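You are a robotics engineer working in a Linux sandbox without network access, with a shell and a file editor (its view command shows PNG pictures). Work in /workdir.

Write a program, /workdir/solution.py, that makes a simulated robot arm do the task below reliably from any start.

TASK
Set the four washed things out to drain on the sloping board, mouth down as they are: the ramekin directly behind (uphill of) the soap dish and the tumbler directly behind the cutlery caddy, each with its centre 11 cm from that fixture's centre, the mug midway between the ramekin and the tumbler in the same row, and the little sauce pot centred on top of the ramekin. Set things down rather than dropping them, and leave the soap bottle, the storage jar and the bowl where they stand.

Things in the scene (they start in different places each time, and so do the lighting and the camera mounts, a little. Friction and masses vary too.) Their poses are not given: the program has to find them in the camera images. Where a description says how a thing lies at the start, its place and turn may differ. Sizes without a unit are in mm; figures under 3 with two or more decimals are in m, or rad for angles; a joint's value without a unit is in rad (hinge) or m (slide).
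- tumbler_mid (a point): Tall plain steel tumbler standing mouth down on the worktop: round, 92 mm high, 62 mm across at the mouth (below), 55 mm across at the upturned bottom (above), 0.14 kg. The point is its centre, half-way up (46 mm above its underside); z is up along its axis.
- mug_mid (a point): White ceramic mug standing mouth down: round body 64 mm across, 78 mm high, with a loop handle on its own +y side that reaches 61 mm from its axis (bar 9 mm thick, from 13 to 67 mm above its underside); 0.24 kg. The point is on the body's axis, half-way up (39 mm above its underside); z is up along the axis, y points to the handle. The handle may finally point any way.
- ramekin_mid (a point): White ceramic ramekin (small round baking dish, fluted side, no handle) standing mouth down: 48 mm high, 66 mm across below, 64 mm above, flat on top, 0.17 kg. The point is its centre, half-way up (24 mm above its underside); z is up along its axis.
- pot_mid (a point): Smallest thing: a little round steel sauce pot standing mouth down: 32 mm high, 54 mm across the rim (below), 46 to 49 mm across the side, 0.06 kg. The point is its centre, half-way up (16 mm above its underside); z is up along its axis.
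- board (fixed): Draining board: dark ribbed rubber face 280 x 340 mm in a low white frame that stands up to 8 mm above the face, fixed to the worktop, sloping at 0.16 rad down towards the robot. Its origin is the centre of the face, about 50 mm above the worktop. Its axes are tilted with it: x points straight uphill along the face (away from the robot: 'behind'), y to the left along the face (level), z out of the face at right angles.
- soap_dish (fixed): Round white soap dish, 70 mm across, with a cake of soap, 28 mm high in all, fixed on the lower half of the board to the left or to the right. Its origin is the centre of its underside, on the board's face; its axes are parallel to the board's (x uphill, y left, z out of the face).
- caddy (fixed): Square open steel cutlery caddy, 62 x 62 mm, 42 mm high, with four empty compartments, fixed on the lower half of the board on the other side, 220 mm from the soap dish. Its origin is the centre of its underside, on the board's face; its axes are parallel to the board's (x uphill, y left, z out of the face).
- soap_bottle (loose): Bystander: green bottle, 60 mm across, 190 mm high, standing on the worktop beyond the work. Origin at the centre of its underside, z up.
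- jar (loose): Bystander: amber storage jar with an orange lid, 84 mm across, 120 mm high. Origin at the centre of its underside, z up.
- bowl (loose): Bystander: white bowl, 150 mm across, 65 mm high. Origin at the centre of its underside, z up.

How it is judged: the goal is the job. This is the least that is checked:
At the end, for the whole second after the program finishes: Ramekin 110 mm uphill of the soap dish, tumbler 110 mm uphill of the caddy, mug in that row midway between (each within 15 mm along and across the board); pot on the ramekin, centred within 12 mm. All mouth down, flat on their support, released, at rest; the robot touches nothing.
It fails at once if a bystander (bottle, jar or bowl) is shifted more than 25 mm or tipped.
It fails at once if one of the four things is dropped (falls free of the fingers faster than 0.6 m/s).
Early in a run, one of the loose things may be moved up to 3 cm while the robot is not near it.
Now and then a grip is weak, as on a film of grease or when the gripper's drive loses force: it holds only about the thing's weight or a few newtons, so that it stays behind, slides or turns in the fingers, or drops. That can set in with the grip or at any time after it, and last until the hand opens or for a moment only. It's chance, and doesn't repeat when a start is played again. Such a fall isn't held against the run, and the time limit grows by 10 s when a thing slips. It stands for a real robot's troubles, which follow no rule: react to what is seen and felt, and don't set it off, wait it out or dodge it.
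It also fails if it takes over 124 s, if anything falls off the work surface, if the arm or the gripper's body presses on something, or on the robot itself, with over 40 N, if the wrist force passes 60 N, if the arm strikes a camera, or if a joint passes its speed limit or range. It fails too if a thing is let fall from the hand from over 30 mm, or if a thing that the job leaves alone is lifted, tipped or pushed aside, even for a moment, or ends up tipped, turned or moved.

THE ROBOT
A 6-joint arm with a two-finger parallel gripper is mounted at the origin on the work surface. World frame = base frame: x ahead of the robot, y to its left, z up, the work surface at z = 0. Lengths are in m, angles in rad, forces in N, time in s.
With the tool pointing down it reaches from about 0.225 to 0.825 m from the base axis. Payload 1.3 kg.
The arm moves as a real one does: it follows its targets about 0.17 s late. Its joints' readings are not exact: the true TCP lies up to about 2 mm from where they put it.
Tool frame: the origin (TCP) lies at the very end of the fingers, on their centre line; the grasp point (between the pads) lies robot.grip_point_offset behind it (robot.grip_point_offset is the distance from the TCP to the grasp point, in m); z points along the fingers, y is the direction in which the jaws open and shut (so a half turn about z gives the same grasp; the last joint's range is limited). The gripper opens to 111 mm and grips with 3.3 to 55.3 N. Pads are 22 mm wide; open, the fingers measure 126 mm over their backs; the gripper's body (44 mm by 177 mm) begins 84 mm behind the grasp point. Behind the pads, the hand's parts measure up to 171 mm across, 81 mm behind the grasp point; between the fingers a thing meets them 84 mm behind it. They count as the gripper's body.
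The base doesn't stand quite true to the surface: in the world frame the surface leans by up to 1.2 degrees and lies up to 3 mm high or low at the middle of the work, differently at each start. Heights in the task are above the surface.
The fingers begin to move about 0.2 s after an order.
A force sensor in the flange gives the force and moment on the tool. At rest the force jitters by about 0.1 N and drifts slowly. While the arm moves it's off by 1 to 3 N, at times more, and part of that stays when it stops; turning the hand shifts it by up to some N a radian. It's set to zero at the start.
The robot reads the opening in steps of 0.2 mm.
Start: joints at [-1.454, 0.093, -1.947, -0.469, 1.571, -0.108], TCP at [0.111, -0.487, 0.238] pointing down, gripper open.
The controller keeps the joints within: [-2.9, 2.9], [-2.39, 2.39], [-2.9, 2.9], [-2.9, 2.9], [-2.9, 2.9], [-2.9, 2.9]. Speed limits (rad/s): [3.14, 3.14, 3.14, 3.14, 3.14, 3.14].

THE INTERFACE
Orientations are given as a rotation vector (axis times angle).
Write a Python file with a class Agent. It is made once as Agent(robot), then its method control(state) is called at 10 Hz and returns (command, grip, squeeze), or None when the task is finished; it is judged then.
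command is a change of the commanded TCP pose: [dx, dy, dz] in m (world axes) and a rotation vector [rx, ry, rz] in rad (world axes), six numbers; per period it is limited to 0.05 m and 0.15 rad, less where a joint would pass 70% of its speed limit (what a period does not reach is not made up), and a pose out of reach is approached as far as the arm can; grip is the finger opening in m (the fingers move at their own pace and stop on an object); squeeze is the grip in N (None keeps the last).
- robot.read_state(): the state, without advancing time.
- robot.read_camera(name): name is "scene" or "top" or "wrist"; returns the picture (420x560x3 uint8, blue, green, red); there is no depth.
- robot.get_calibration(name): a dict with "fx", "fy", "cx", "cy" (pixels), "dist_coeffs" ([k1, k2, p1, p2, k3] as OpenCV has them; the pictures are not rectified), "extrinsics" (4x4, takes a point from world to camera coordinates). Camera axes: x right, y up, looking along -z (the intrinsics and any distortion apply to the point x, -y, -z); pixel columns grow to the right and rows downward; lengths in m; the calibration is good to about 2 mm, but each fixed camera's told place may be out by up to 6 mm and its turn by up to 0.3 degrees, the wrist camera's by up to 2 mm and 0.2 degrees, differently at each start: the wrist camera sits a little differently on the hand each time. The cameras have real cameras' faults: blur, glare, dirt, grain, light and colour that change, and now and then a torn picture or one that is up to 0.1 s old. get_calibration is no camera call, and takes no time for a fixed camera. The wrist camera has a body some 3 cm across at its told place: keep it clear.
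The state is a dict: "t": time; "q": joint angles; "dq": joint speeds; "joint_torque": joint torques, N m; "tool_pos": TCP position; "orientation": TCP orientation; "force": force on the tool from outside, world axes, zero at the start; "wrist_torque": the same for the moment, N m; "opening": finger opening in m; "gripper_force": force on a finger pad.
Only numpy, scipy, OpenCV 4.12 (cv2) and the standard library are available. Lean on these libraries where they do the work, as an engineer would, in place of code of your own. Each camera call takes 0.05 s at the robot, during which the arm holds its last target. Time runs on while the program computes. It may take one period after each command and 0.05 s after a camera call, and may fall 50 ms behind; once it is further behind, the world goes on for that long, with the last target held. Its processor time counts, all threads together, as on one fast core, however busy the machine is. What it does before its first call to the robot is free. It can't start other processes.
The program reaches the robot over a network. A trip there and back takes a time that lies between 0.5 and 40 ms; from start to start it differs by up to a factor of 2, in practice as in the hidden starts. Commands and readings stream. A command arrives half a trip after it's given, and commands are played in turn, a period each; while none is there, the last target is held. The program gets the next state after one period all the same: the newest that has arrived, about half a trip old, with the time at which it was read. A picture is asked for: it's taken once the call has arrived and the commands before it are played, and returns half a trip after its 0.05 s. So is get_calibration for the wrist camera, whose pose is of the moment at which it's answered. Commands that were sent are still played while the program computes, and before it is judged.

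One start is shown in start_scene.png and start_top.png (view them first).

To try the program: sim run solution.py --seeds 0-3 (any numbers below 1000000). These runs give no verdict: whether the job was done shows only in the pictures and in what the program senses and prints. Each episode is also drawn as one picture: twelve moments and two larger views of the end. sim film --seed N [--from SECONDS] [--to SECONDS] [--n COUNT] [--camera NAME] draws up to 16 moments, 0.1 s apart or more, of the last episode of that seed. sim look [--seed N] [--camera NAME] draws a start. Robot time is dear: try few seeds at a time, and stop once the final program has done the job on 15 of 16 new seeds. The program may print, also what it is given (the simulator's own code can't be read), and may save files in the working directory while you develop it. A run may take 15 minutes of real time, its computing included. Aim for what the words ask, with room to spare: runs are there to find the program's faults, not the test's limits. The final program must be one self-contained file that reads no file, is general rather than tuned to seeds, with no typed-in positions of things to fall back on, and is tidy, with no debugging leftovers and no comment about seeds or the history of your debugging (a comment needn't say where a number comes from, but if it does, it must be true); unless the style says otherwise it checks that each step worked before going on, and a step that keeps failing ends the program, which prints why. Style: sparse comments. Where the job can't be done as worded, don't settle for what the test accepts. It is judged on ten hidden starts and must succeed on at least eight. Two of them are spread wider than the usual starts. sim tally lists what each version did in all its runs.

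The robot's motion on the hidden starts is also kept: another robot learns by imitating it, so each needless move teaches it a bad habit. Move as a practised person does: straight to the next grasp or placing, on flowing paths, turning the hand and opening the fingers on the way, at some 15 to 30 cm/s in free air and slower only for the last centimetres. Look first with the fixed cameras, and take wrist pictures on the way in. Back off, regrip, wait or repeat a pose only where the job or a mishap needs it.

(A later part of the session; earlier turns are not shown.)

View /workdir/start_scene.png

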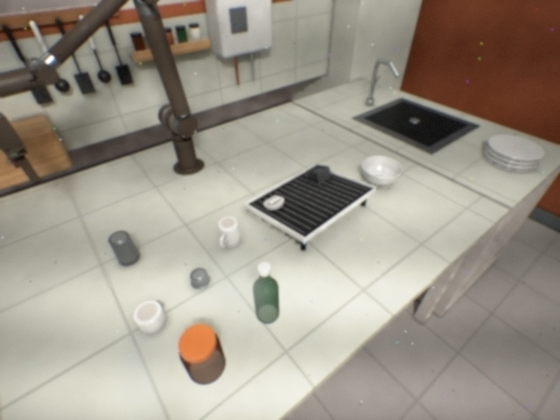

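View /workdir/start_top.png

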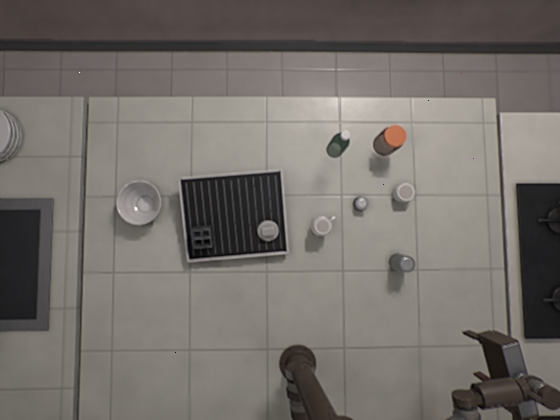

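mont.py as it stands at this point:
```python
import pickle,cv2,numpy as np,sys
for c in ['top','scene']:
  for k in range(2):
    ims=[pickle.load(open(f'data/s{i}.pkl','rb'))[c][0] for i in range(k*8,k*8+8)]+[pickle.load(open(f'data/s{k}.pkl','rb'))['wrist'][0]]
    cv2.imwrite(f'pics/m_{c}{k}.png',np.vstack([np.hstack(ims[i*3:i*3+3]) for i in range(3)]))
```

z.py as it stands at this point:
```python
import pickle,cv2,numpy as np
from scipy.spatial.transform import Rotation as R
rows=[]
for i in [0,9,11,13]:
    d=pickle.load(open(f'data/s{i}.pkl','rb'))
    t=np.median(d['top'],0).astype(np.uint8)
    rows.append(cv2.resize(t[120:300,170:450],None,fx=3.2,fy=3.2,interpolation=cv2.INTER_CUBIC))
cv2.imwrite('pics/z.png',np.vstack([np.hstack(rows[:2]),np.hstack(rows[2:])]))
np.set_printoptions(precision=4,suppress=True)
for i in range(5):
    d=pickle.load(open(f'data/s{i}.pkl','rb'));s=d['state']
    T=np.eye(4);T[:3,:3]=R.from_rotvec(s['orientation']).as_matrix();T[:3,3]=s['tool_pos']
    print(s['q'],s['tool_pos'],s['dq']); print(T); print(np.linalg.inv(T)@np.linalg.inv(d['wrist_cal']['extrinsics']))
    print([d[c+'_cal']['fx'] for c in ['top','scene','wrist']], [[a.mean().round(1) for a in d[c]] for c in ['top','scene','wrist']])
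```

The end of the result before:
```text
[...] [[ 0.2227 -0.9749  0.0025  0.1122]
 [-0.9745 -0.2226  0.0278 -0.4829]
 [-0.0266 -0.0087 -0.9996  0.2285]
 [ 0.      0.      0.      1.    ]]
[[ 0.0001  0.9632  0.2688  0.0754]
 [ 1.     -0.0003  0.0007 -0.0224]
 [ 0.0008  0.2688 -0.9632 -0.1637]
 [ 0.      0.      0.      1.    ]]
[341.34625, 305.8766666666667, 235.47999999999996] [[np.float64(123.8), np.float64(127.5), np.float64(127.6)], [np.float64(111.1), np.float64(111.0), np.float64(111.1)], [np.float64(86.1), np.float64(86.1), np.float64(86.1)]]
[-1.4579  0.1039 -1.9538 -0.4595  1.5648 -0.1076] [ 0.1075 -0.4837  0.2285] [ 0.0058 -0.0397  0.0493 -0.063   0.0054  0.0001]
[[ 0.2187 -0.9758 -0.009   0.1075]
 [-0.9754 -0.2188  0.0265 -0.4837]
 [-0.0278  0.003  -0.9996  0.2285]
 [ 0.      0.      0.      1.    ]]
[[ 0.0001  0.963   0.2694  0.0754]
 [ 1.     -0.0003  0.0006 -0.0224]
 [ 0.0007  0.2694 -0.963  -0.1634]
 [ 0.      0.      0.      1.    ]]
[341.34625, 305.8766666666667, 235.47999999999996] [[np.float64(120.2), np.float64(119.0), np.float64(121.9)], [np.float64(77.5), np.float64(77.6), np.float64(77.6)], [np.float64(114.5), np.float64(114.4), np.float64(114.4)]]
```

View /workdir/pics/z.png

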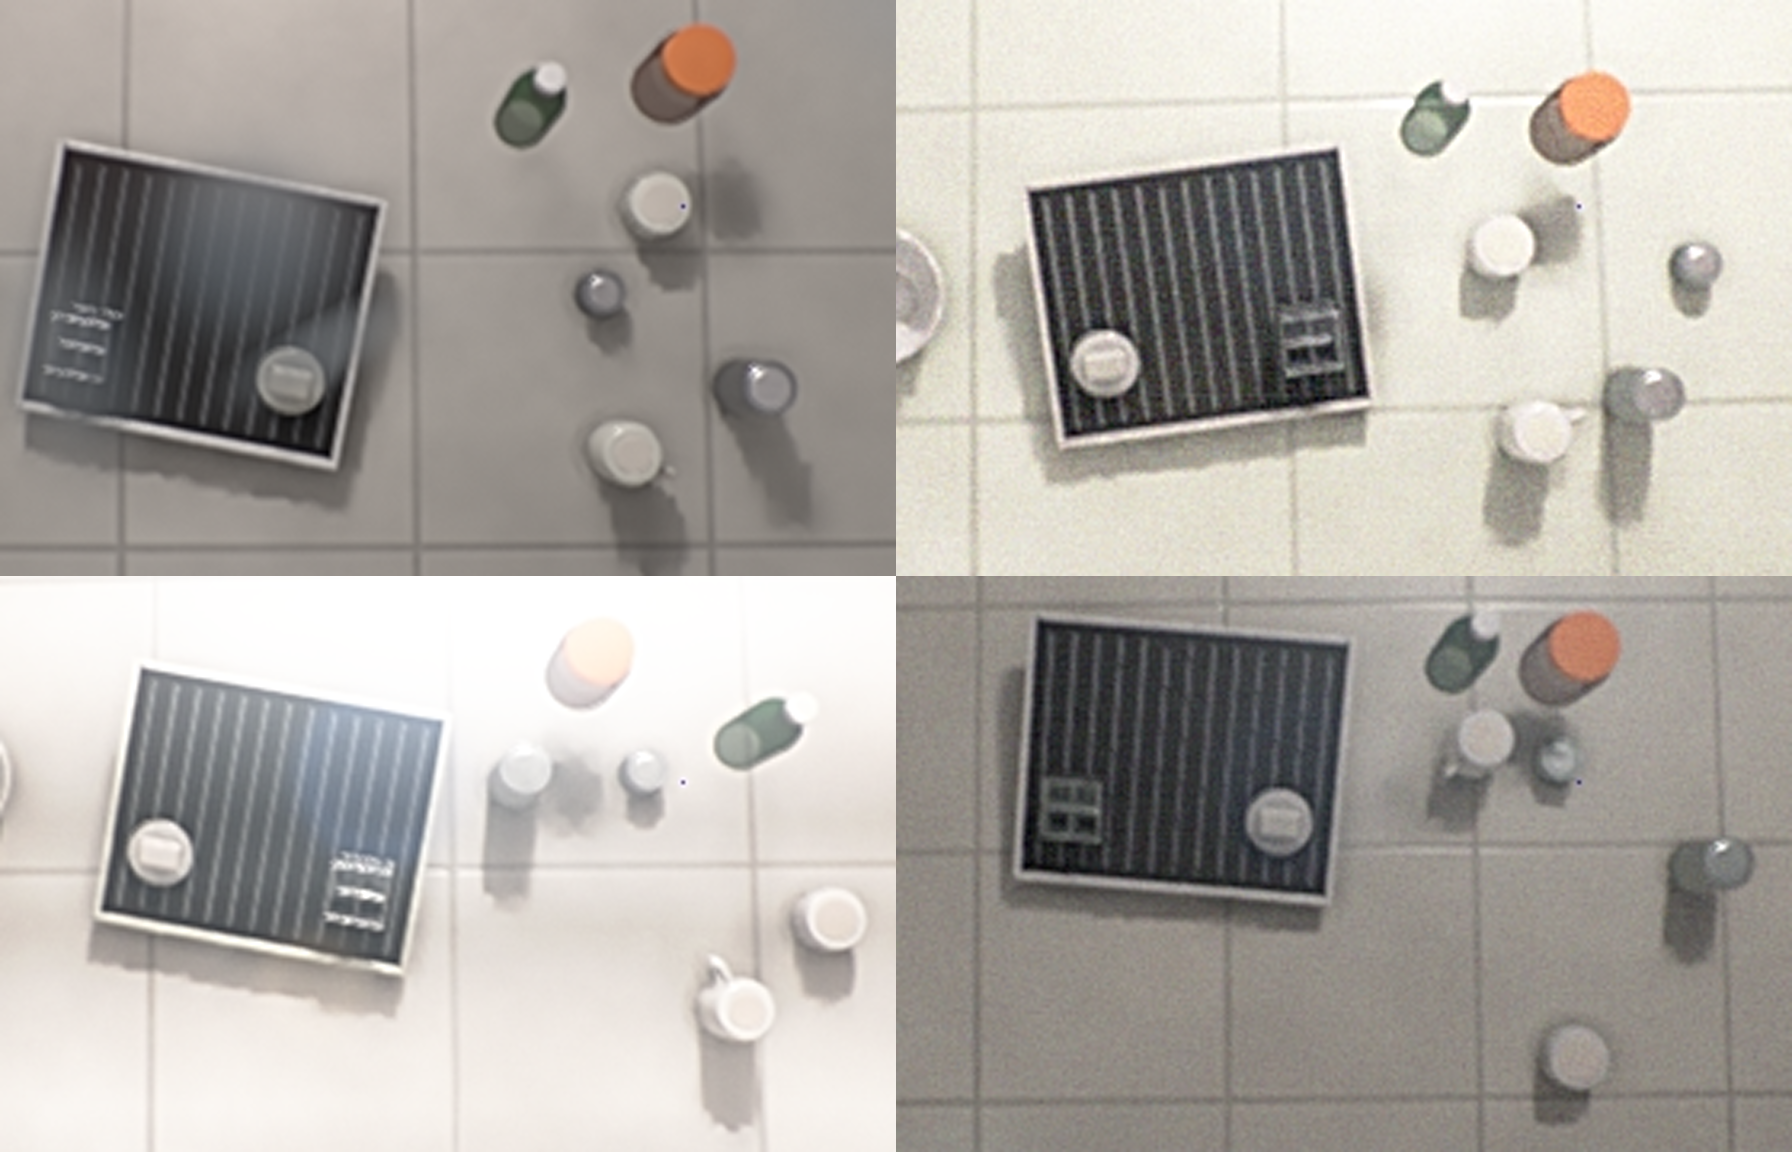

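```bash
cd /workdir; cat > vis.py <<'E'
import itertools
from collections import namedtuple

import cv2
import numpy as np
from scipy import ndimage
from scipy.optimize import least_squares
from scipy.spatial.transform import Rotation

Shape = namedtuple("Shape", "r_low r_top height")
SHAPES = {
    "ramekin": Shape(0.033, 0.032, 0.048),
    "tumbler": Shape(0.031, 0.0275, 0.092),
    "mug": Shape(0.032, 0.032, 0.078),
    "pot": Shape(0.027, 0.023, 0.032),
}
STEEL = ("tumbler", "pot")
JAR = Shape(0.042, 0.042, 0.120)
BOTTLE_BODY = Shape(0.030, 0.030, 0.135)
BOTTLE = Shape(0.030, 0.030, 0.190)
BOWL = Shape(0.040, 0.075, 0.065)
SLOPE = 0.16
BOARD_HALF = np.array([0.140, 0.170])
BOARD_HEIGHT = 0.050
UP = np.array([0.0, 0.0, 1.0])


class Failure(Exception):
    pass


def wrap(angle):
    return (angle + np.pi) % (2 * np.pi) - np.pi


def heading(angle):
    return np.stack([np.cos(angle), np.sin(angle), np.zeros_like(angle)], -1)


def grid(xs, ys, z=0.0):
    x, y = np.meshgrid(xs, ys, indexing="ij")
    return np.stack([x, y, np.full_like(x, z)], -1)


def grid_about(centre, reach, step):
    span = np.arange(-reach, reach + step / 2, step)
    return (grid(span, span) + centre).reshape(-1, 3)


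def sample(image, pixels):
    flat = np.ascontiguousarray(pixels, np.float32).reshape(-1, pixels.shape[-2], 2)
    values = cv2.remap(image, flat, None, cv2.INTER_LINEAR)
    return values.reshape(pixels.shape[:-1] + image.shape[2:])


class View:
    """A rectified picture with its projection and its field of edge directions."""

    def __init__(self, picture, calibration, sigma=0.8, mask=None):
        c = calibration
        K = np.array([[c["fx"], 0, c["cx"]], [0, c["fy"], c["cy"]], [0, 0, 1]])
        self.image = picture.astype(np.float32)
        if np.any(c["dist_coeffs"]):
            self.image = cv2.undistort(self.image, K, np.asarray(c["dist_coeffs"]))
        self.P = K @ np.diag([1, -1, -1]) @ c["extrinsics"][:3]
        self.eye = np.linalg.inv(c["extrinsics"])[:3, 3]
        self.grey = np.log(cv2.GaussianBlur(cv2.cvtColor(self.image, cv2.COLOR_BGR2GRAY), (0, 0), sigma) + 8)
        gx, gy = (cv2.Scharr(self.grey, -1, *d, scale=1 / 32) for d in ((1, 0), (0, 1)))
        power = gx * gx + gy * gy
        self.noise = max(4 * float(np.sqrt(np.median(power[::4, ::4]))), 0.008)
        if mask is not None:
            gx, gy = gx * mask, gy * mask
        self.gradient = cv2.merge([gx, gy])
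        power += self.noise ** 2
        # Doubled angles make dark-to-light and light-to-dark edges count alike.
        self.edges = cv2.merge([(gx * gx - gy * gy) / power, 2 * gx * gy / power])

    def project(self, points):
        points = np.asarray(points, np.float32)
        return cv2.perspectiveTransform(points.reshape(-1, 1, 3), self.P).reshape(points.shape[:-1] + (2,))

    def normals(self, points, tangents):
        pixels = self.project(points)
        along = self.project(points + 0.002 * tangents) - pixels
        along /= np.hypot(along[..., :1], along[..., 1:]) + 1e-9
        return pixels, np.stack([along[..., 1], -along[..., 0]], -1)

    def support(self, points, tangents):
        pixels, n = self.normals(points, tangents)
        e = sample(self.edges, pixels)
        return e[..., 0] * (n[..., 0] ** 2 - n[..., 1] ** 2) + e[..., 1] * 2 * n[..., 0] * n[..., 1]

    def outline(self, shape, feet, n=20):
        """Points and tangents of the top rim, near lower rim and flanks of upright round things."""
        feet = np.atleast_2d(feet).astype(np.float32)
        top = np.linspace(-np.pi, np.pi, n, endpoint=False)
        low = np.linspace(-1.25, 1.25, n // 2)
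        rise = np.linspace(0.15, 0.85, n // 5)[:, None]
        points = [shape.r_top * heading(top) + shape.height * UP, shape.r_low * heading(low)]
        tangents = [heading(top + np.pi / 2), heading(low + np.pi / 2)]
        to_eye = (self.eye - feet).astype(np.float32)
        distance = np.hypot(to_eye[:, :1], to_eye[:, 1:2]) + 1e-6
        r_eye = shape.r_low + (shape.r_top - shape.r_low) * to_eye[0, 2] / shape.height
        graze = np.arccos(np.clip(r_eye / np.median(distance), -1, 1))
        for side in heading(np.array([-graze, graze])):
            flank = (shape.r_top - shape.r_low) * side + shape.height * UP
            points.append(shape.r_low * side + rise * flank)
            tangents.append(np.tile(flank / shape.height, (len(rise), 1)))
        c, s = to_eye[:, :1] / distance, to_eye[:, 1:2] / distance

        def facing_eye(parts):
            x, y, z = np.vstack(parts).astype(np.float32).T
            return np.stack([c * x - s * y, s * x + c * y, 0 * c + z], -1)

        return facing_eye(points) + feet[:, None], facing_eye(tangents)

    def match(self, shape, feet, n=20):
        return self.support(*self.outline(shape, feet, n)).mean(-1)

    def best_match(self, shape, near, reach, step=0.002):
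        feet = grid_about(near, reach, step)
        scores = self.match(shape, feet, 32)
        return feet[scores.argmax()], float(scores.max())

    def lightness(self, shape, foot):
        """Log brightness of a thing relative to the worktop round it."""
        rim = self.project(self.outline(shape, foot)[0][0])
        middle = self.project(foot + UP * shape.height / 2)
        inner = middle + (rim - middle) * np.array([0.3, 0.55, 0.8])[:, None, None]
        outer = middle + (rim - middle) * np.array([1.6, 2.0, 2.4])[:, None, None]
        return float(np.median(sample(self.grey, inner)) - np.percentile(sample(self.grey, outer), 65))


class Board:
    def __init__(self, pose):
        self.pose = np.array(pose, float)
        self.origin = self.pose[:3]
        self.axes = Rotation.from_euler("ZY", [self.pose[3], -SLOPE]).as_matrix()

    def world(self, local):
        return np.asarray(local) @ self.axes.T + self.origin

    def local(self, world):
        return (world - self.origin) @ self.axes

    def outside(self, world):
        return (np.abs(self.local(world)[..., :2]) - BOARD_HALF).max(-1)

    def border(self):
        corners = np.array([[1, 1], [-1, 1], [-1, -1], [1, -1]]) * BOARD_HALF
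        corners = np.c_[corners, np.full(4, 0.003)]
        sides = np.roll(corners, -1, 0) - corners
        points = corners[:, None] + np.linspace(0.05, 0.95, 24)[:, None] * sides[:, None]
        tangents = np.repeat(sides / np.linalg.norm(sides, axis=1, keepdims=True), 24, 0)
        return self.world(points.reshape(-1, 3)), tangents @ self.axes.T


def find_edges(view, pixels, normals, reach, signed=False):
    """The strongest nearby edge along each normal, and a weight for it."""
    steps = np.arange(-reach, reach + 0.1, 0.25)
    probes = pixels[:, None] + steps[:, None] * normals[:, None]
    slope = (sample(view.gradient, probes) * normals[:, None]).sum(-1)
    slope = np.maximum(slope, 0) if signed else np.abs(slope)
    best = (slope * np.exp(-0.5 * (steps / reach) ** 2)).argmax(1)
    rows = np.arange(len(best))
    weight = slope[rows, best] ** 2 / (slope[rows, best] ** 2 + view.noise ** 2)
    return probes[rows, best], weight * (best > 0) * (best < len(steps) - 1)


def fit_board(board, views, reaches, height_spread):
    start = board.pose
    spread = np.array([0.02, 0.02, height_spread, 0.1])
    for reach in reaches:
        found = []
        for view in views:
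            pixels, normals = view.normals(*board.border())
            found.append((view, normals, *find_edges(view, pixels, -normals, reach, signed=True)))

        def misfit(pose):
            points = Board(pose).border()[0]
            errors = [((v.project(points) - e) * n).sum(1) * w for v, n, e, w in found]
            return np.concatenate(errors + [(pose - start) / spread])

        result = least_squares(lambda d: misfit(board.pose + d - 1), np.ones(4), loss="cauchy", diff_step=1e-4, max_nfev=8)
        board = Board(board.pose + result.x - 1)
    weights = np.concatenate([f[3] for f in found])
    return board, float(np.mean((weights > 0.5) & (np.abs(result.fun[:-4]) < 1.5)))


def find_board(top):
    step = 0.004
    plane = grid(np.arange(0.15, 0.92, step), np.arange(-0.6, 0.6, step), BOARD_HEIGHT)
    grey = sample(top.grey, top.project(plane))
    fits = []
    for darker in (0.25, 0.5, 0.8):
        dark = (grey < np.median(grey) - darker).astype(np.uint8)
        dark = cv2.morphologyEx(dark, cv2.MORPH_CLOSE, np.ones((3, 3)))
        dark = cv2.morphologyEx(dark, cv2.MORPH_OPEN, np.ones((7, 7)))
        contours = cv2.findContours(dark, cv2.RETR_EXTERNAL, cv2.CHAIN_APPROX_SIMPLE)[0]
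        if contours:
            (col, row), _, angle = cv2.minAreaRect(max(contours, key=cv2.contourArea))
            centre = plane[0, 0] + step * np.array([row, col, 0])
            yaw = wrap(-4 * np.radians(angle)) / 4
            fits.append(fit_board(Board([*centre, yaw]), [top], (8, 3), 1e-4))
    board, share = max(fits, key=lambda f: f[1], default=(None, 0))
    if share < 0.6:
        raise Failure("the draining board was not found")
    return board


def find_dish(top, board):
    """The soap dish's centre in the board's frame: the round light patch on its lower half."""
    centres = grid(np.arange(-0.12, 0.0, 0.002), np.arange(-0.14, 0.14, 0.002), 0.012).reshape(-1, 3)
    ring = heading(np.linspace(0, 2 * np.pi, 24, endpoint=False))
    for _ in range(2):
        inner, outer = (sample(top.grey, top.project(board.world(centres[:, None] + r * ring))) for r in (0.032, 0.040))
        best = centres[(inner - outer).mean(1).argmax()]
        centres = grid_about(best, 0.002, 0.0005)
    return best * [1, 1, 0]


def find_bystanders(top, scene, board):
    feet = grid(np.arange(0.2, 0.92, 0.006), np.arange(-0.62, 0.66, 0.006)).reshape(-1, 3)
    feet = feet[board.outside(feet) > 0.03]

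    def tint(view, heights, mix):
        colour = np.log(cv2.GaussianBlur(view.image, (0, 0), 3) + 8) @ np.float32(mix)
        values = sample(colour, view.project(feet[:, None] + np.outer(heights, UP))).mean(1)
        return values - np.median(values)

    found = {}
    for name, shape, seen, heights, mix in (("jar", JAR, JAR, [0.12], (-0.5, -0.5, 1)),
                                            ("bottle", BOTTLE, BOTTLE_BODY, [0.03, 0.07, 0.11], (-0.3, 1, -0.7))):
        rough = feet[(tint(top, heights, mix) + tint(scene, heights, mix)).argmax()]
        near = grid_about(rough, 0.02, 0.002)
        found[name] = shape, near[(top.match(seen, near) + 0.5 * scene.match(seen, near)).argmax()]
    feet = feet[board.outside(feet) > 0.06]
    found["bowl"] = BOWL, feet[top.match(BOWL, feet).argmax()]
    return found


def find_things(top, scene, feet, names):
    """Tell the named things apart among the best round outlines at the candidate feet."""
    spots = []
    for name in names:
        scores = top.match(SHAPES[name], feet)
        for _ in range(6):
            spot = feet[scores.argmax()]
            scores[np.linalg.norm(feet - spot, axis=1) < 0.04] = -1
            if all(np.linalg.norm(spot - other) > 0.012 for other in spots):
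                spots.append(spot)
    options = []
    for name in names:
        shape, rated = SHAPES[name], []
        for spot in spots:
            foot, above = top.best_match(shape, spot, 0.014)
            beside, aslant = scene.best_match(shape, foot, 0.018)
            light = (scene.lightness(shape, beside) + top.lightness(shape, foot)) / 2
            white = np.clip((light + 0.15) / 0.15, -1, 1)
            rated.append((above + aslant + 0.15 * (-white if name in STEEL else white), foot, above, aslant, light, beside))
        options.append(sorted(rated, key=lambda r: -r[0])[:6])
    apart = [choice for choice in itertools.product(*options)
             if all(np.linalg.norm(a[1] - b[1]) > 0.05 for a, b in itertools.combinations(choice, 2))]
    apart.sort(key=lambda choice: -sum(c[0] for c in choice))
    return apart
E
cat > t1.py <<'E'
import pickle,time,sys
from vis import *
np.set_printoptions(precision=3,suppress=True,linewidth=200)
ims=[];bs=[]
for i in range(16):
    d=pickle.load(open(f'data/s{i}.pkl','rb'));t0=time.process_time()
    top=View(np.mean(d['top'],0),d['top_cal']);scene=View(np.mean(d['scene'],0),d['scene_cal'])
    b=find_board(top);dish=find_dish(top,b);by=find_bystanders(top,scene,b);t1=time.process_time()
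    feet=grid(np.arange(.2,.82,.004),np.arange(-.6,.6,.004)).reshape(-1,3)
    ok=(b.outside(feet)>.03)&(np.linalg.norm(feet,axis=1)<.86)
    for s,f in by.values(): ok&=np.linalg.norm(feet-f,axis=1)>s.r_top+.025
    a=find_things(top,scene,feet[ok],list(SHAPES));best=a[0]
    sec=next(c for c in a if any(np.linalg.norm(x[1]-y[1])>.025 for x,y in zip(c,best)))
    print(i,b.pose,dish,'t %.2f %.2f'%(t1-t0,time.process_time()-t1),'margin %.2f'%(sum(c[0] for c in best)-sum(c[0] for c in sec)))
    for n,c in zip(SHAPES,best): print('   ',n,c[1][:2],np.array(c[2:5]),((c[5]-c[1])*1000)[:2].round(), 'near %.3f'%min(np.linalg.norm(c[1]-o[1]) for o in best if o is not c), {k:round(float(np.linalg.norm(c[1]-v[1])),3) for k,v in by.items() if k!='bowl'})
    im=cv2.resize(top.image,None,fx=2,fy=2).astype(np.uint8)
    def dr(p,col):
        for q in top.project(p).reshape(-1,2): cv2.circle(im,(int(q[0]*2+1),int(q[1]*2+1)),1,col,-1)
    dr(b.border()[0],(0,0,255))
    for s,f in by.values(): dr(top.outline(s,f)[0],(255,0,255))
    for n,c,col in zip(SHAPES,best,[(0,0,255),(255,0,0),(0,160,0),(0,255,255)]): dr(top.outline(SHAPES[n],c[1])[0],col)
    ims.append(im[220:600,230:880])
    r=sample(top.image,top.project(b.world(grid(np.arange(.16,-.16,-.001),np.arange(.19,-.19,-.001),0.042)))).astype(np.uint8).copy()
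    c=dish-[0,.22*np.sign(dish[1]),0];u,v=int((.19-c[1])*1000),int((.16-c[0])*1000)
    for a_,b_ in itertools.product((-31,0,31),repeat=2): cv2.circle(r,(u+a_,v+b_),1,(0,0,255),-1)
    bs.append(r)
ims+= [ims[0]*0]*2
cv2.imwrite('pics/z.png',np.vstack([np.hstack(ims[i*3:i*3+3]) for i in range(6)]))
cv2.imwrite('pics/z2.png',np.vstack([np.hstack(bs[i*4:i*4+4]) for i in range(4)]))
E
OMP_NUM_THREADS=1 python3 t1.py
```

View /workdir/pics/z.png

View /workdir/pics/z2.png

```text
0 [ 0.533  0.221  0.05  -0.205] [-0.058 -0.112  0.   ] t 0.29 0.59 margin 0.30
    ramekin [ 0.638 -0.272] [0.812 0.641 0.195] [-10.   0.] near 0.107 {'jar': 0.134, 'bottle': 0.17}
    tumbler [ 0.444 -0.366] [ 0.74   0.643 -0.26 ] [-14.  -4.] near 0.160 {'jar': 0.334, 'bottle': 0.373}
    mug [ 0.378 -0.22 ] [0.776 0.565 0.205] [-18.  -6.] near 0.160 {'jar': 0.399, 'bottle': 0.367}
    pot [ 0.55  -0.212] [ 0.757  0.576 -0.151] [-14.  -2.] near 0.107 {'jar': 0.235, 'bottle': 0.201}
1 [0.421 0.354 0.05  0.185] [-0.061  0.043  0.   ] t 0.18 0.53 margin 0.25
    ramekin [ 0.514 -0.264] [0.662 0.624 0.068] [10. -8.] near 0.096 {'jar': 0.258, 'bottle': 0.197}
    tumbler [ 0.368 -0.224] [ 0.578  0.718 -0.396] [10. -8.] near 0.151 {'jar': 0.375, 'bottle': 0.349}
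    mug [0.402 0.16 ] [0.96  0.318 0.453] [ 14. -16.] near 0.386 {'jar': 0.43, 'bottle': 0.56}
    pot [ 0.6   -0.222] [ 0.568  0.664 -0.234] [18. -8.] near 0.096 {'jar': 0.164, 'bottle': 0.138}
Traceback (most recent call last):
  File "/workdir/t1.py", line 8, in <module>
    b=find_board(top);dish=find_dish(top,b);by=find_bystanders(top,scene,b);t1=time.process_time()
  File "/workdir/vis.py", line 207, in find_board
    raise Failure("the draining board was not found")
vis.Failure: the draining board was not found
```

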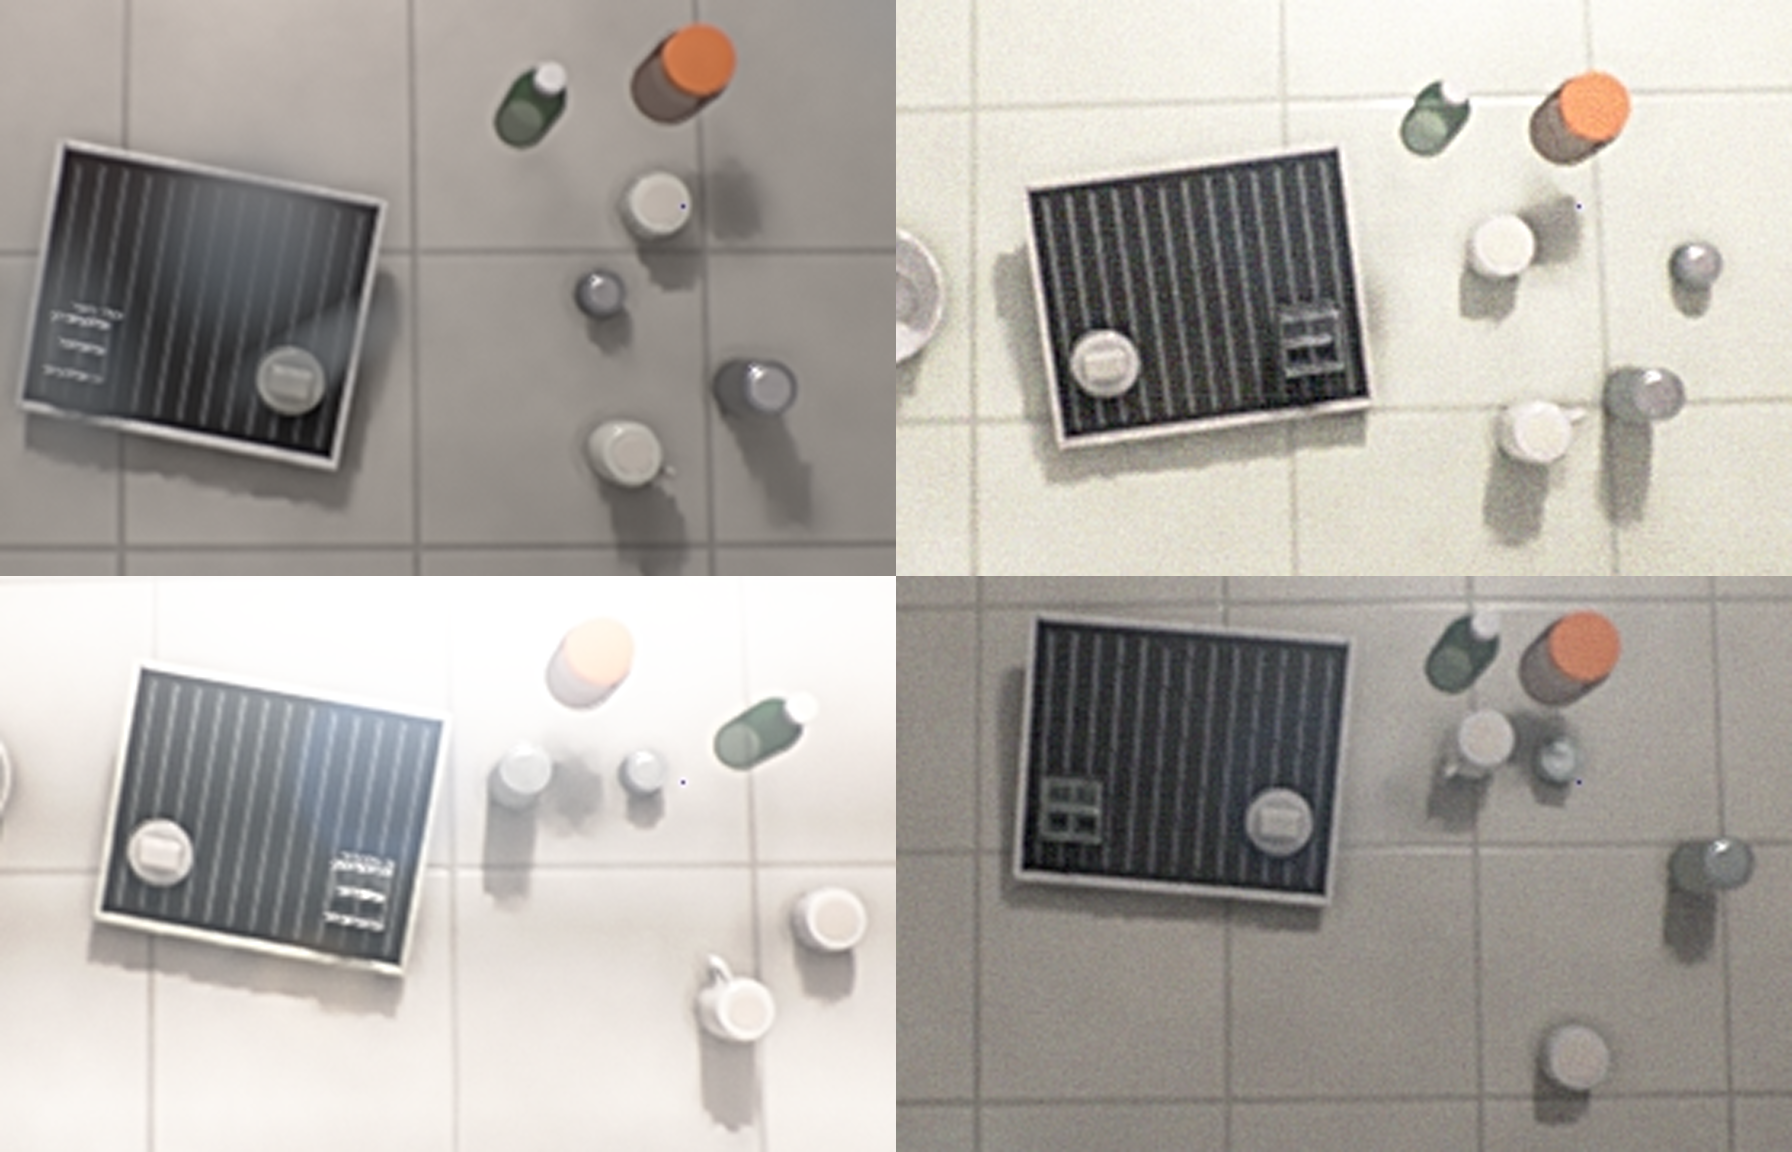

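```text
The path /workdir/pics/z2.png does not exist. Please provide a valid path.
```

```bash
cd /workdir; python3 - <<'E'
s=open('vis.py').read()
a=s.index('def find_board');b=s.index('def find_dish')
s=s[:a]+'''def find_board(top):
    plane = grid(np.arange(0.15, 0.92, 0.005), np.arange(-0.6, 0.6, 0.005), BOARD_HEIGHT)
    darkness = cv2.blur(sample(top.grey, top.project(plane)), (60, 50), borderType=cv2.BORDER_REPLICATE)
    centres = grid_about(plane.reshape(-1, 3)[darkness.argmin()], 0.06, 0.004)
    options = []
    for yaw in np.arange(-0.7, 0.7, 0.035):
        inner, outer = (sample(top.grey, top.project(centres[:, None] + Board([0, 0, 0, yaw]).border(grow)[0][::2]))
                        for grow in (-0.007, 0.004))
        contrast = np.minimum(outer - inner, 1).mean(1)
        options.append((contrast.max(), [*centres[contrast.argmax()], yaw]))
    board, share = fit_board(Board(max(options)[1]), [top], (3, 2), 1e-4)
    print('share',share)
    if share < 0.6:
        raise Failure("the draining board was not found")
    return board


'''+s[b:]
s=s.replace("def border(self):","def border(self, grow=0.0):").replace("[1, -1]]) * BOARD_HALF","[1, -1]]) * (BOARD_HALF + grow)").replace('loss="cauchy", diff_step=1e-4, max_nfev=8','loss="soft_l1", diff_step=1e-4, max_nfev=12')
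open('vis.py','w').write(s)
E
OMP_NUM_THREADS=1 python3 t1.py
```

```text
share 0.9791666666666666
0 [ 0.534  0.221  0.05  -0.197] [-0.06  -0.112  0.   ] t 0.31 0.52 margin 0.30
    ramekin [ 0.638 -0.272] [0.812 0.641 0.195] [-10.   0.] near 0.107 {'jar': 0.134, 'bottle': 0.17}
    tumbler [ 0.444 -0.366] [ 0.74   0.643 -0.26 ] [-14.  -4.] near 0.160 {'jar': 0.334, 'bottle': 0.373}
    mug [ 0.378 -0.22 ] [0.776 0.565 0.205] [-18.  -6.] near 0.160 {'jar': 0.399, 'bottle': 0.367}
    pot [ 0.55  -0.212] [ 0.757  0.576 -0.151] [-14.  -2.] near 0.107 {'jar': 0.235, 'bottle': 0.201}
share 0.9270833333333334
1 [0.44  0.28  0.05  0.174] [-0.057 -0.109  0.   ] t 0.23 0.50 margin 0.37
    ramekin [ 0.514 -0.264] [0.662 0.624 0.068] [10. -8.] near 0.096 {'jar': 0.258, 'bottle': 0.197}
    tumbler [ 0.368 -0.224] [ 0.578  0.718 -0.396] [10. -8.] near 0.151 {'jar': 0.375, 'bottle': 0.349}
    mug [ 0.342 -0.412] [0.442 0.449 0.02 ] [16. -2.] near 0.190 {'jar': 0.484, 'bottle': 0.378}
    pot [ 0.6   -0.222] [ 0.568  0.664 -0.234] [18. -8.] near 0.096 {'jar': 0.164, 'bottle': 0.138}
share 0.9270833333333334
2 [ 0.523  0.088  0.05  -0.164] [-0.059 -0.11   0.   ] t 0.21 0.45 margin 0.00
    ramekin [ 0.44  -0.212] [0.674 0.4   0.126] [-18.  10.] near 0.111 {'jar': 0.328, 'bottle': 0.294}
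    tumbler [ 0.568 -0.226] [ 0.506  0.543 -0.401] [0. 4.] near 0.129 {'jar': 0.218, 'bottle': 0.173}
    mug [ 0.576 -0.402] [0.583 0.381 0.036] [ 14. -14.] near 0.134 {'jar': 0.341, 'bottle': 0.162}
    pot [ 0.472 -0.318] [ 0.7    0.616 -0.392] [2. 2.] near 0.111 {'jar': 0.349, 'bottle': 0.242}
share 0.8958333333333334
3 [0.533 0.098 0.05  0.038] [-0.06  -0.109  0.   ] t 0.22 0.49 margin 0.08
    ramekin [ 0.396 -0.252] [0.769 0.501 0.054] [2. 0.] near 0.138 {'jar': 0.411, 'bottle': 0.34}
    tumbler [ 0.674 -0.242] [ 0.543  0.589 -0.364] [2. 8.] near 0.093 {'jar': 0.148, 'bottle': 0.1}
    mug [ 0.6   -0.298] [0.679 0.506 0.165] [4. 2.] near 0.093 {'jar': 0.241, 'bottle': 0.131}
    pot [ 0.456 -0.128] [ 0.784  0.696 -0.356] [ 8. -4.] near 0.138 {'jar': 0.341, 'bottle': 0.336}
share 0.9270833333333334
4 [ 0.508  0.151  0.05  -0.173] [-0.06 -0.11  0.  ] t 0.24 0.46 margin 0.37
    ramekin [ 0.59  -0.266] [0.843 0.616 0.059] [-6.  0.] near 0.179 {'jar': 0.172, 'bottle': 0.227}
    tumbler [ 0.38  -0.292] [ 0.757  0.673 -0.338] [-8.  0.] near 0.123 {'jar': 0.377, 'bottle': 0.426}
    mug [ 0.684 -0.114] [0.494 0.35  0.081] [-10.   8.] near 0.179 {'jar': 0.211, 'bottle': 0.095}
    pot [ 0.33  -0.404] [ 0.81   0.613 -0.363] [-10.  -2.] near 0.123 {'jar': 0.436, 'bottle': 0.52}
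share 0.7916666666666666
5 [ 0.564  0.173  0.05  -0.095] [-0.06  0.11  0.  ] t 0.22 0.43 margin 0.22
    ramekin [ 0.578 -0.192] [0.855 0.673 0.146] [ 2. -2.] near 0.124 {'jar': 0.205, 'bottle': 0.17}
    tumbler [ 0.438 -0.34 ] [ 0.656  0.645 -0.397] [14. -4.] near 0.149 {'jar': 0.288, 'bottle': 0.361}
    mug [ 0.592 -0.348] [0.464 0.498 0.144] [10. -8.] near 0.154 {'jar': 0.135, 'bottle': 0.252}
    pot [ 0.454 -0.192] [ 0.775  0.68  -0.313] [ 4. -2.] near 0.124 {'jar': 0.307, 'bottle': 0.292}
share 0.9479166666666666
6 [ 0.573  0.213  0.05  -0.051] [-0.059  0.11   0.   ] t 0.22 0.47 margin 0.25
    ramekin [ 0.558 -0.272] [0.626 0.563 0.012] [-2.  2.] near 0.097 {'jar': 0.173, 'bottle': 0.203}
    tumbler [ 0.462 -0.256] [ 0.5    0.674 -0.305] [0. 2.] near 0.097 {'jar': 0.27, 'bottle': 0.282}
    mug [ 0.618 -0.098] [0.534 0.28  0.005] [-10.  10.] near 0.184 {'jar': 0.221, 'bottle': 0.124}
    pot [ 0.354 -0.422] [ 0.602  0.566 -0.29 ] [2. 4.] near 0.198 {'jar': 0.399, 'bottle': 0.456}
share 0.8333333333333334
7 [ 0.577  0.213  0.05  -0.111] [-0.059 -0.11   0.   ] t 0.22 0.56 margin 0.11
    ramekin [ 0.46  -0.304] [0.798 0.509 0.17 ] [2. 0.] near 0.107 {'jar': 0.372, 'bottle': 0.254}
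    tumbler [ 0.366 -0.356] [ 0.735  0.705 -0.418] [6. 0.] near 0.107 {'jar': 0.479, 'bottle': 0.347}
    mug [ 0.576 -0.298] [0.578 0.421 0.181] [6. 0.] near 0.112 {'jar': 0.269, 'bottle': 0.141}
    pot [ 0.672 -0.24 ] [ 0.622  0.419 -0.16 ] [-2.  6.] near 0.112 {'jar': 0.158, 'bottle': 0.104}
share 0.8333333333333334
8 [0.559 0.225 0.05  0.108] [-0.059  0.11   0.   ] t 0.24 0.50 margin 0.40
    ramekin [ 0.594 -0.16 ] [0.87  0.697 0.203] [6. 6.] near 0.181 {'jar': 0.156, 'bottle': 0.226}
    tumbler [ 0.34  -0.372] [ 0.572  0.567 -0.174] [10. -2.] near 0.151 {'jar': 0.457, 'bottle': 0.352}
    mug [ 0.464 -0.286] [0.7   0.56  0.243] [ 4. -4.] near 0.151 {'jar': 0.309, 'bottle': 0.241}
    pot [ 0.568 -0.44 ] [ 0.77   0.612 -0.128] [10.  6.] near 0.186 {'jar': 0.326, 'bottle': 0.145}
share 0.8958333333333334
9 [0.55  0.117 0.05  0.107] [-0.059  0.111  0.   ] t 0.25 0.52 margin 0.22
    ramekin [ 0.596 -0.214] [0.653 0.45  0.04 ] [-12.   0.] near 0.201 {'jar': 0.156, 'bottle': 0.153}
    tumbler [ 0.432 -0.362] [ 0.559  0.708 -0.395] [-12.   4.] near 0.131 {'jar': 0.303, 'bottle': 0.372}
    mug [ 0.396 -0.236] [0.539 0.421 0.086] [-8.  2.] near 0.131 {'jar': 0.338, 'bottle': 0.348}
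    pot [ 0.572 -0.44 ] [ 0.596  0.678 -0.317] [-6.  2.] near 0.160 {'jar': 0.211, 'bottle': 0.339}
share 0.7604166666666666
10 [ 0.666  0.104  0.05  -0.15 ] [-0.057 -0.111  0.   ] t 0.25 0.56 margin 0.03
    ramekin [ 0.478 -0.36 ] [0.799 0.472 0.129] [-18.  12.] near 0.160 {'jar': 0.34, 'bottle': 0.249}
    tumbler [ 0.41  -0.188] [ 0.822  0.763 -0.336] [4. 4.] near 0.185 {'jar': 0.338, 'bottle': 0.352}
    mug [ 0.658 -0.204] [ 0.669  0.459 -0.126] [18. -8.] near 0.134 {'jar': 0.103, 'bottle': 0.156}
    pot [ 0.636 -0.336] [ 0.725  0.603 -0.077] [-2. -4.] near 0.134 {'jar': 0.216, 'bottle': 0.09}
share 0.78125
11 [ 0.598  0.168  0.05  -0.201] [-0.063  0.11   0.   ] t 0.22 0.46 margin 0.03
    ramekin [ 0.482 -0.442] [0.714 0.655 0.106] [-2. -6.] near 0.148 {'jar': 0.385, 'bottle': 0.216}
    tumbler [ 0.642 -0.102] [ 0.53   0.491 -0.122] [ 4. -4.] near 0.117 {'jar': 0.148, 'bottle': 0.261}
    mug [ 0.386 -0.33 ] [0.623 0.54  0.133] [10. -6.] near 0.148 {'jar': 0.408, 'bottle': 0.298}
    pot [ 0.526 -0.09 ] [ 0.604  0.271 -0.337] [ 18. -10.] near 0.117 {'jar': 0.257, 'bottle': 0.312}
share 0.5729166666666666
Traceback (most recent call last):
  File "/workdir/t1.py", line 8, in <module>
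    b=find_board(top);dish=find_dish(top,b);by=find_bystanders(top,scene,b);t1=time.process_time()
  File "/workdir/vis.py", line 203, in find_board
    raise Failure("the draining board was not found")
vis.Failure: the draining board was not found
```

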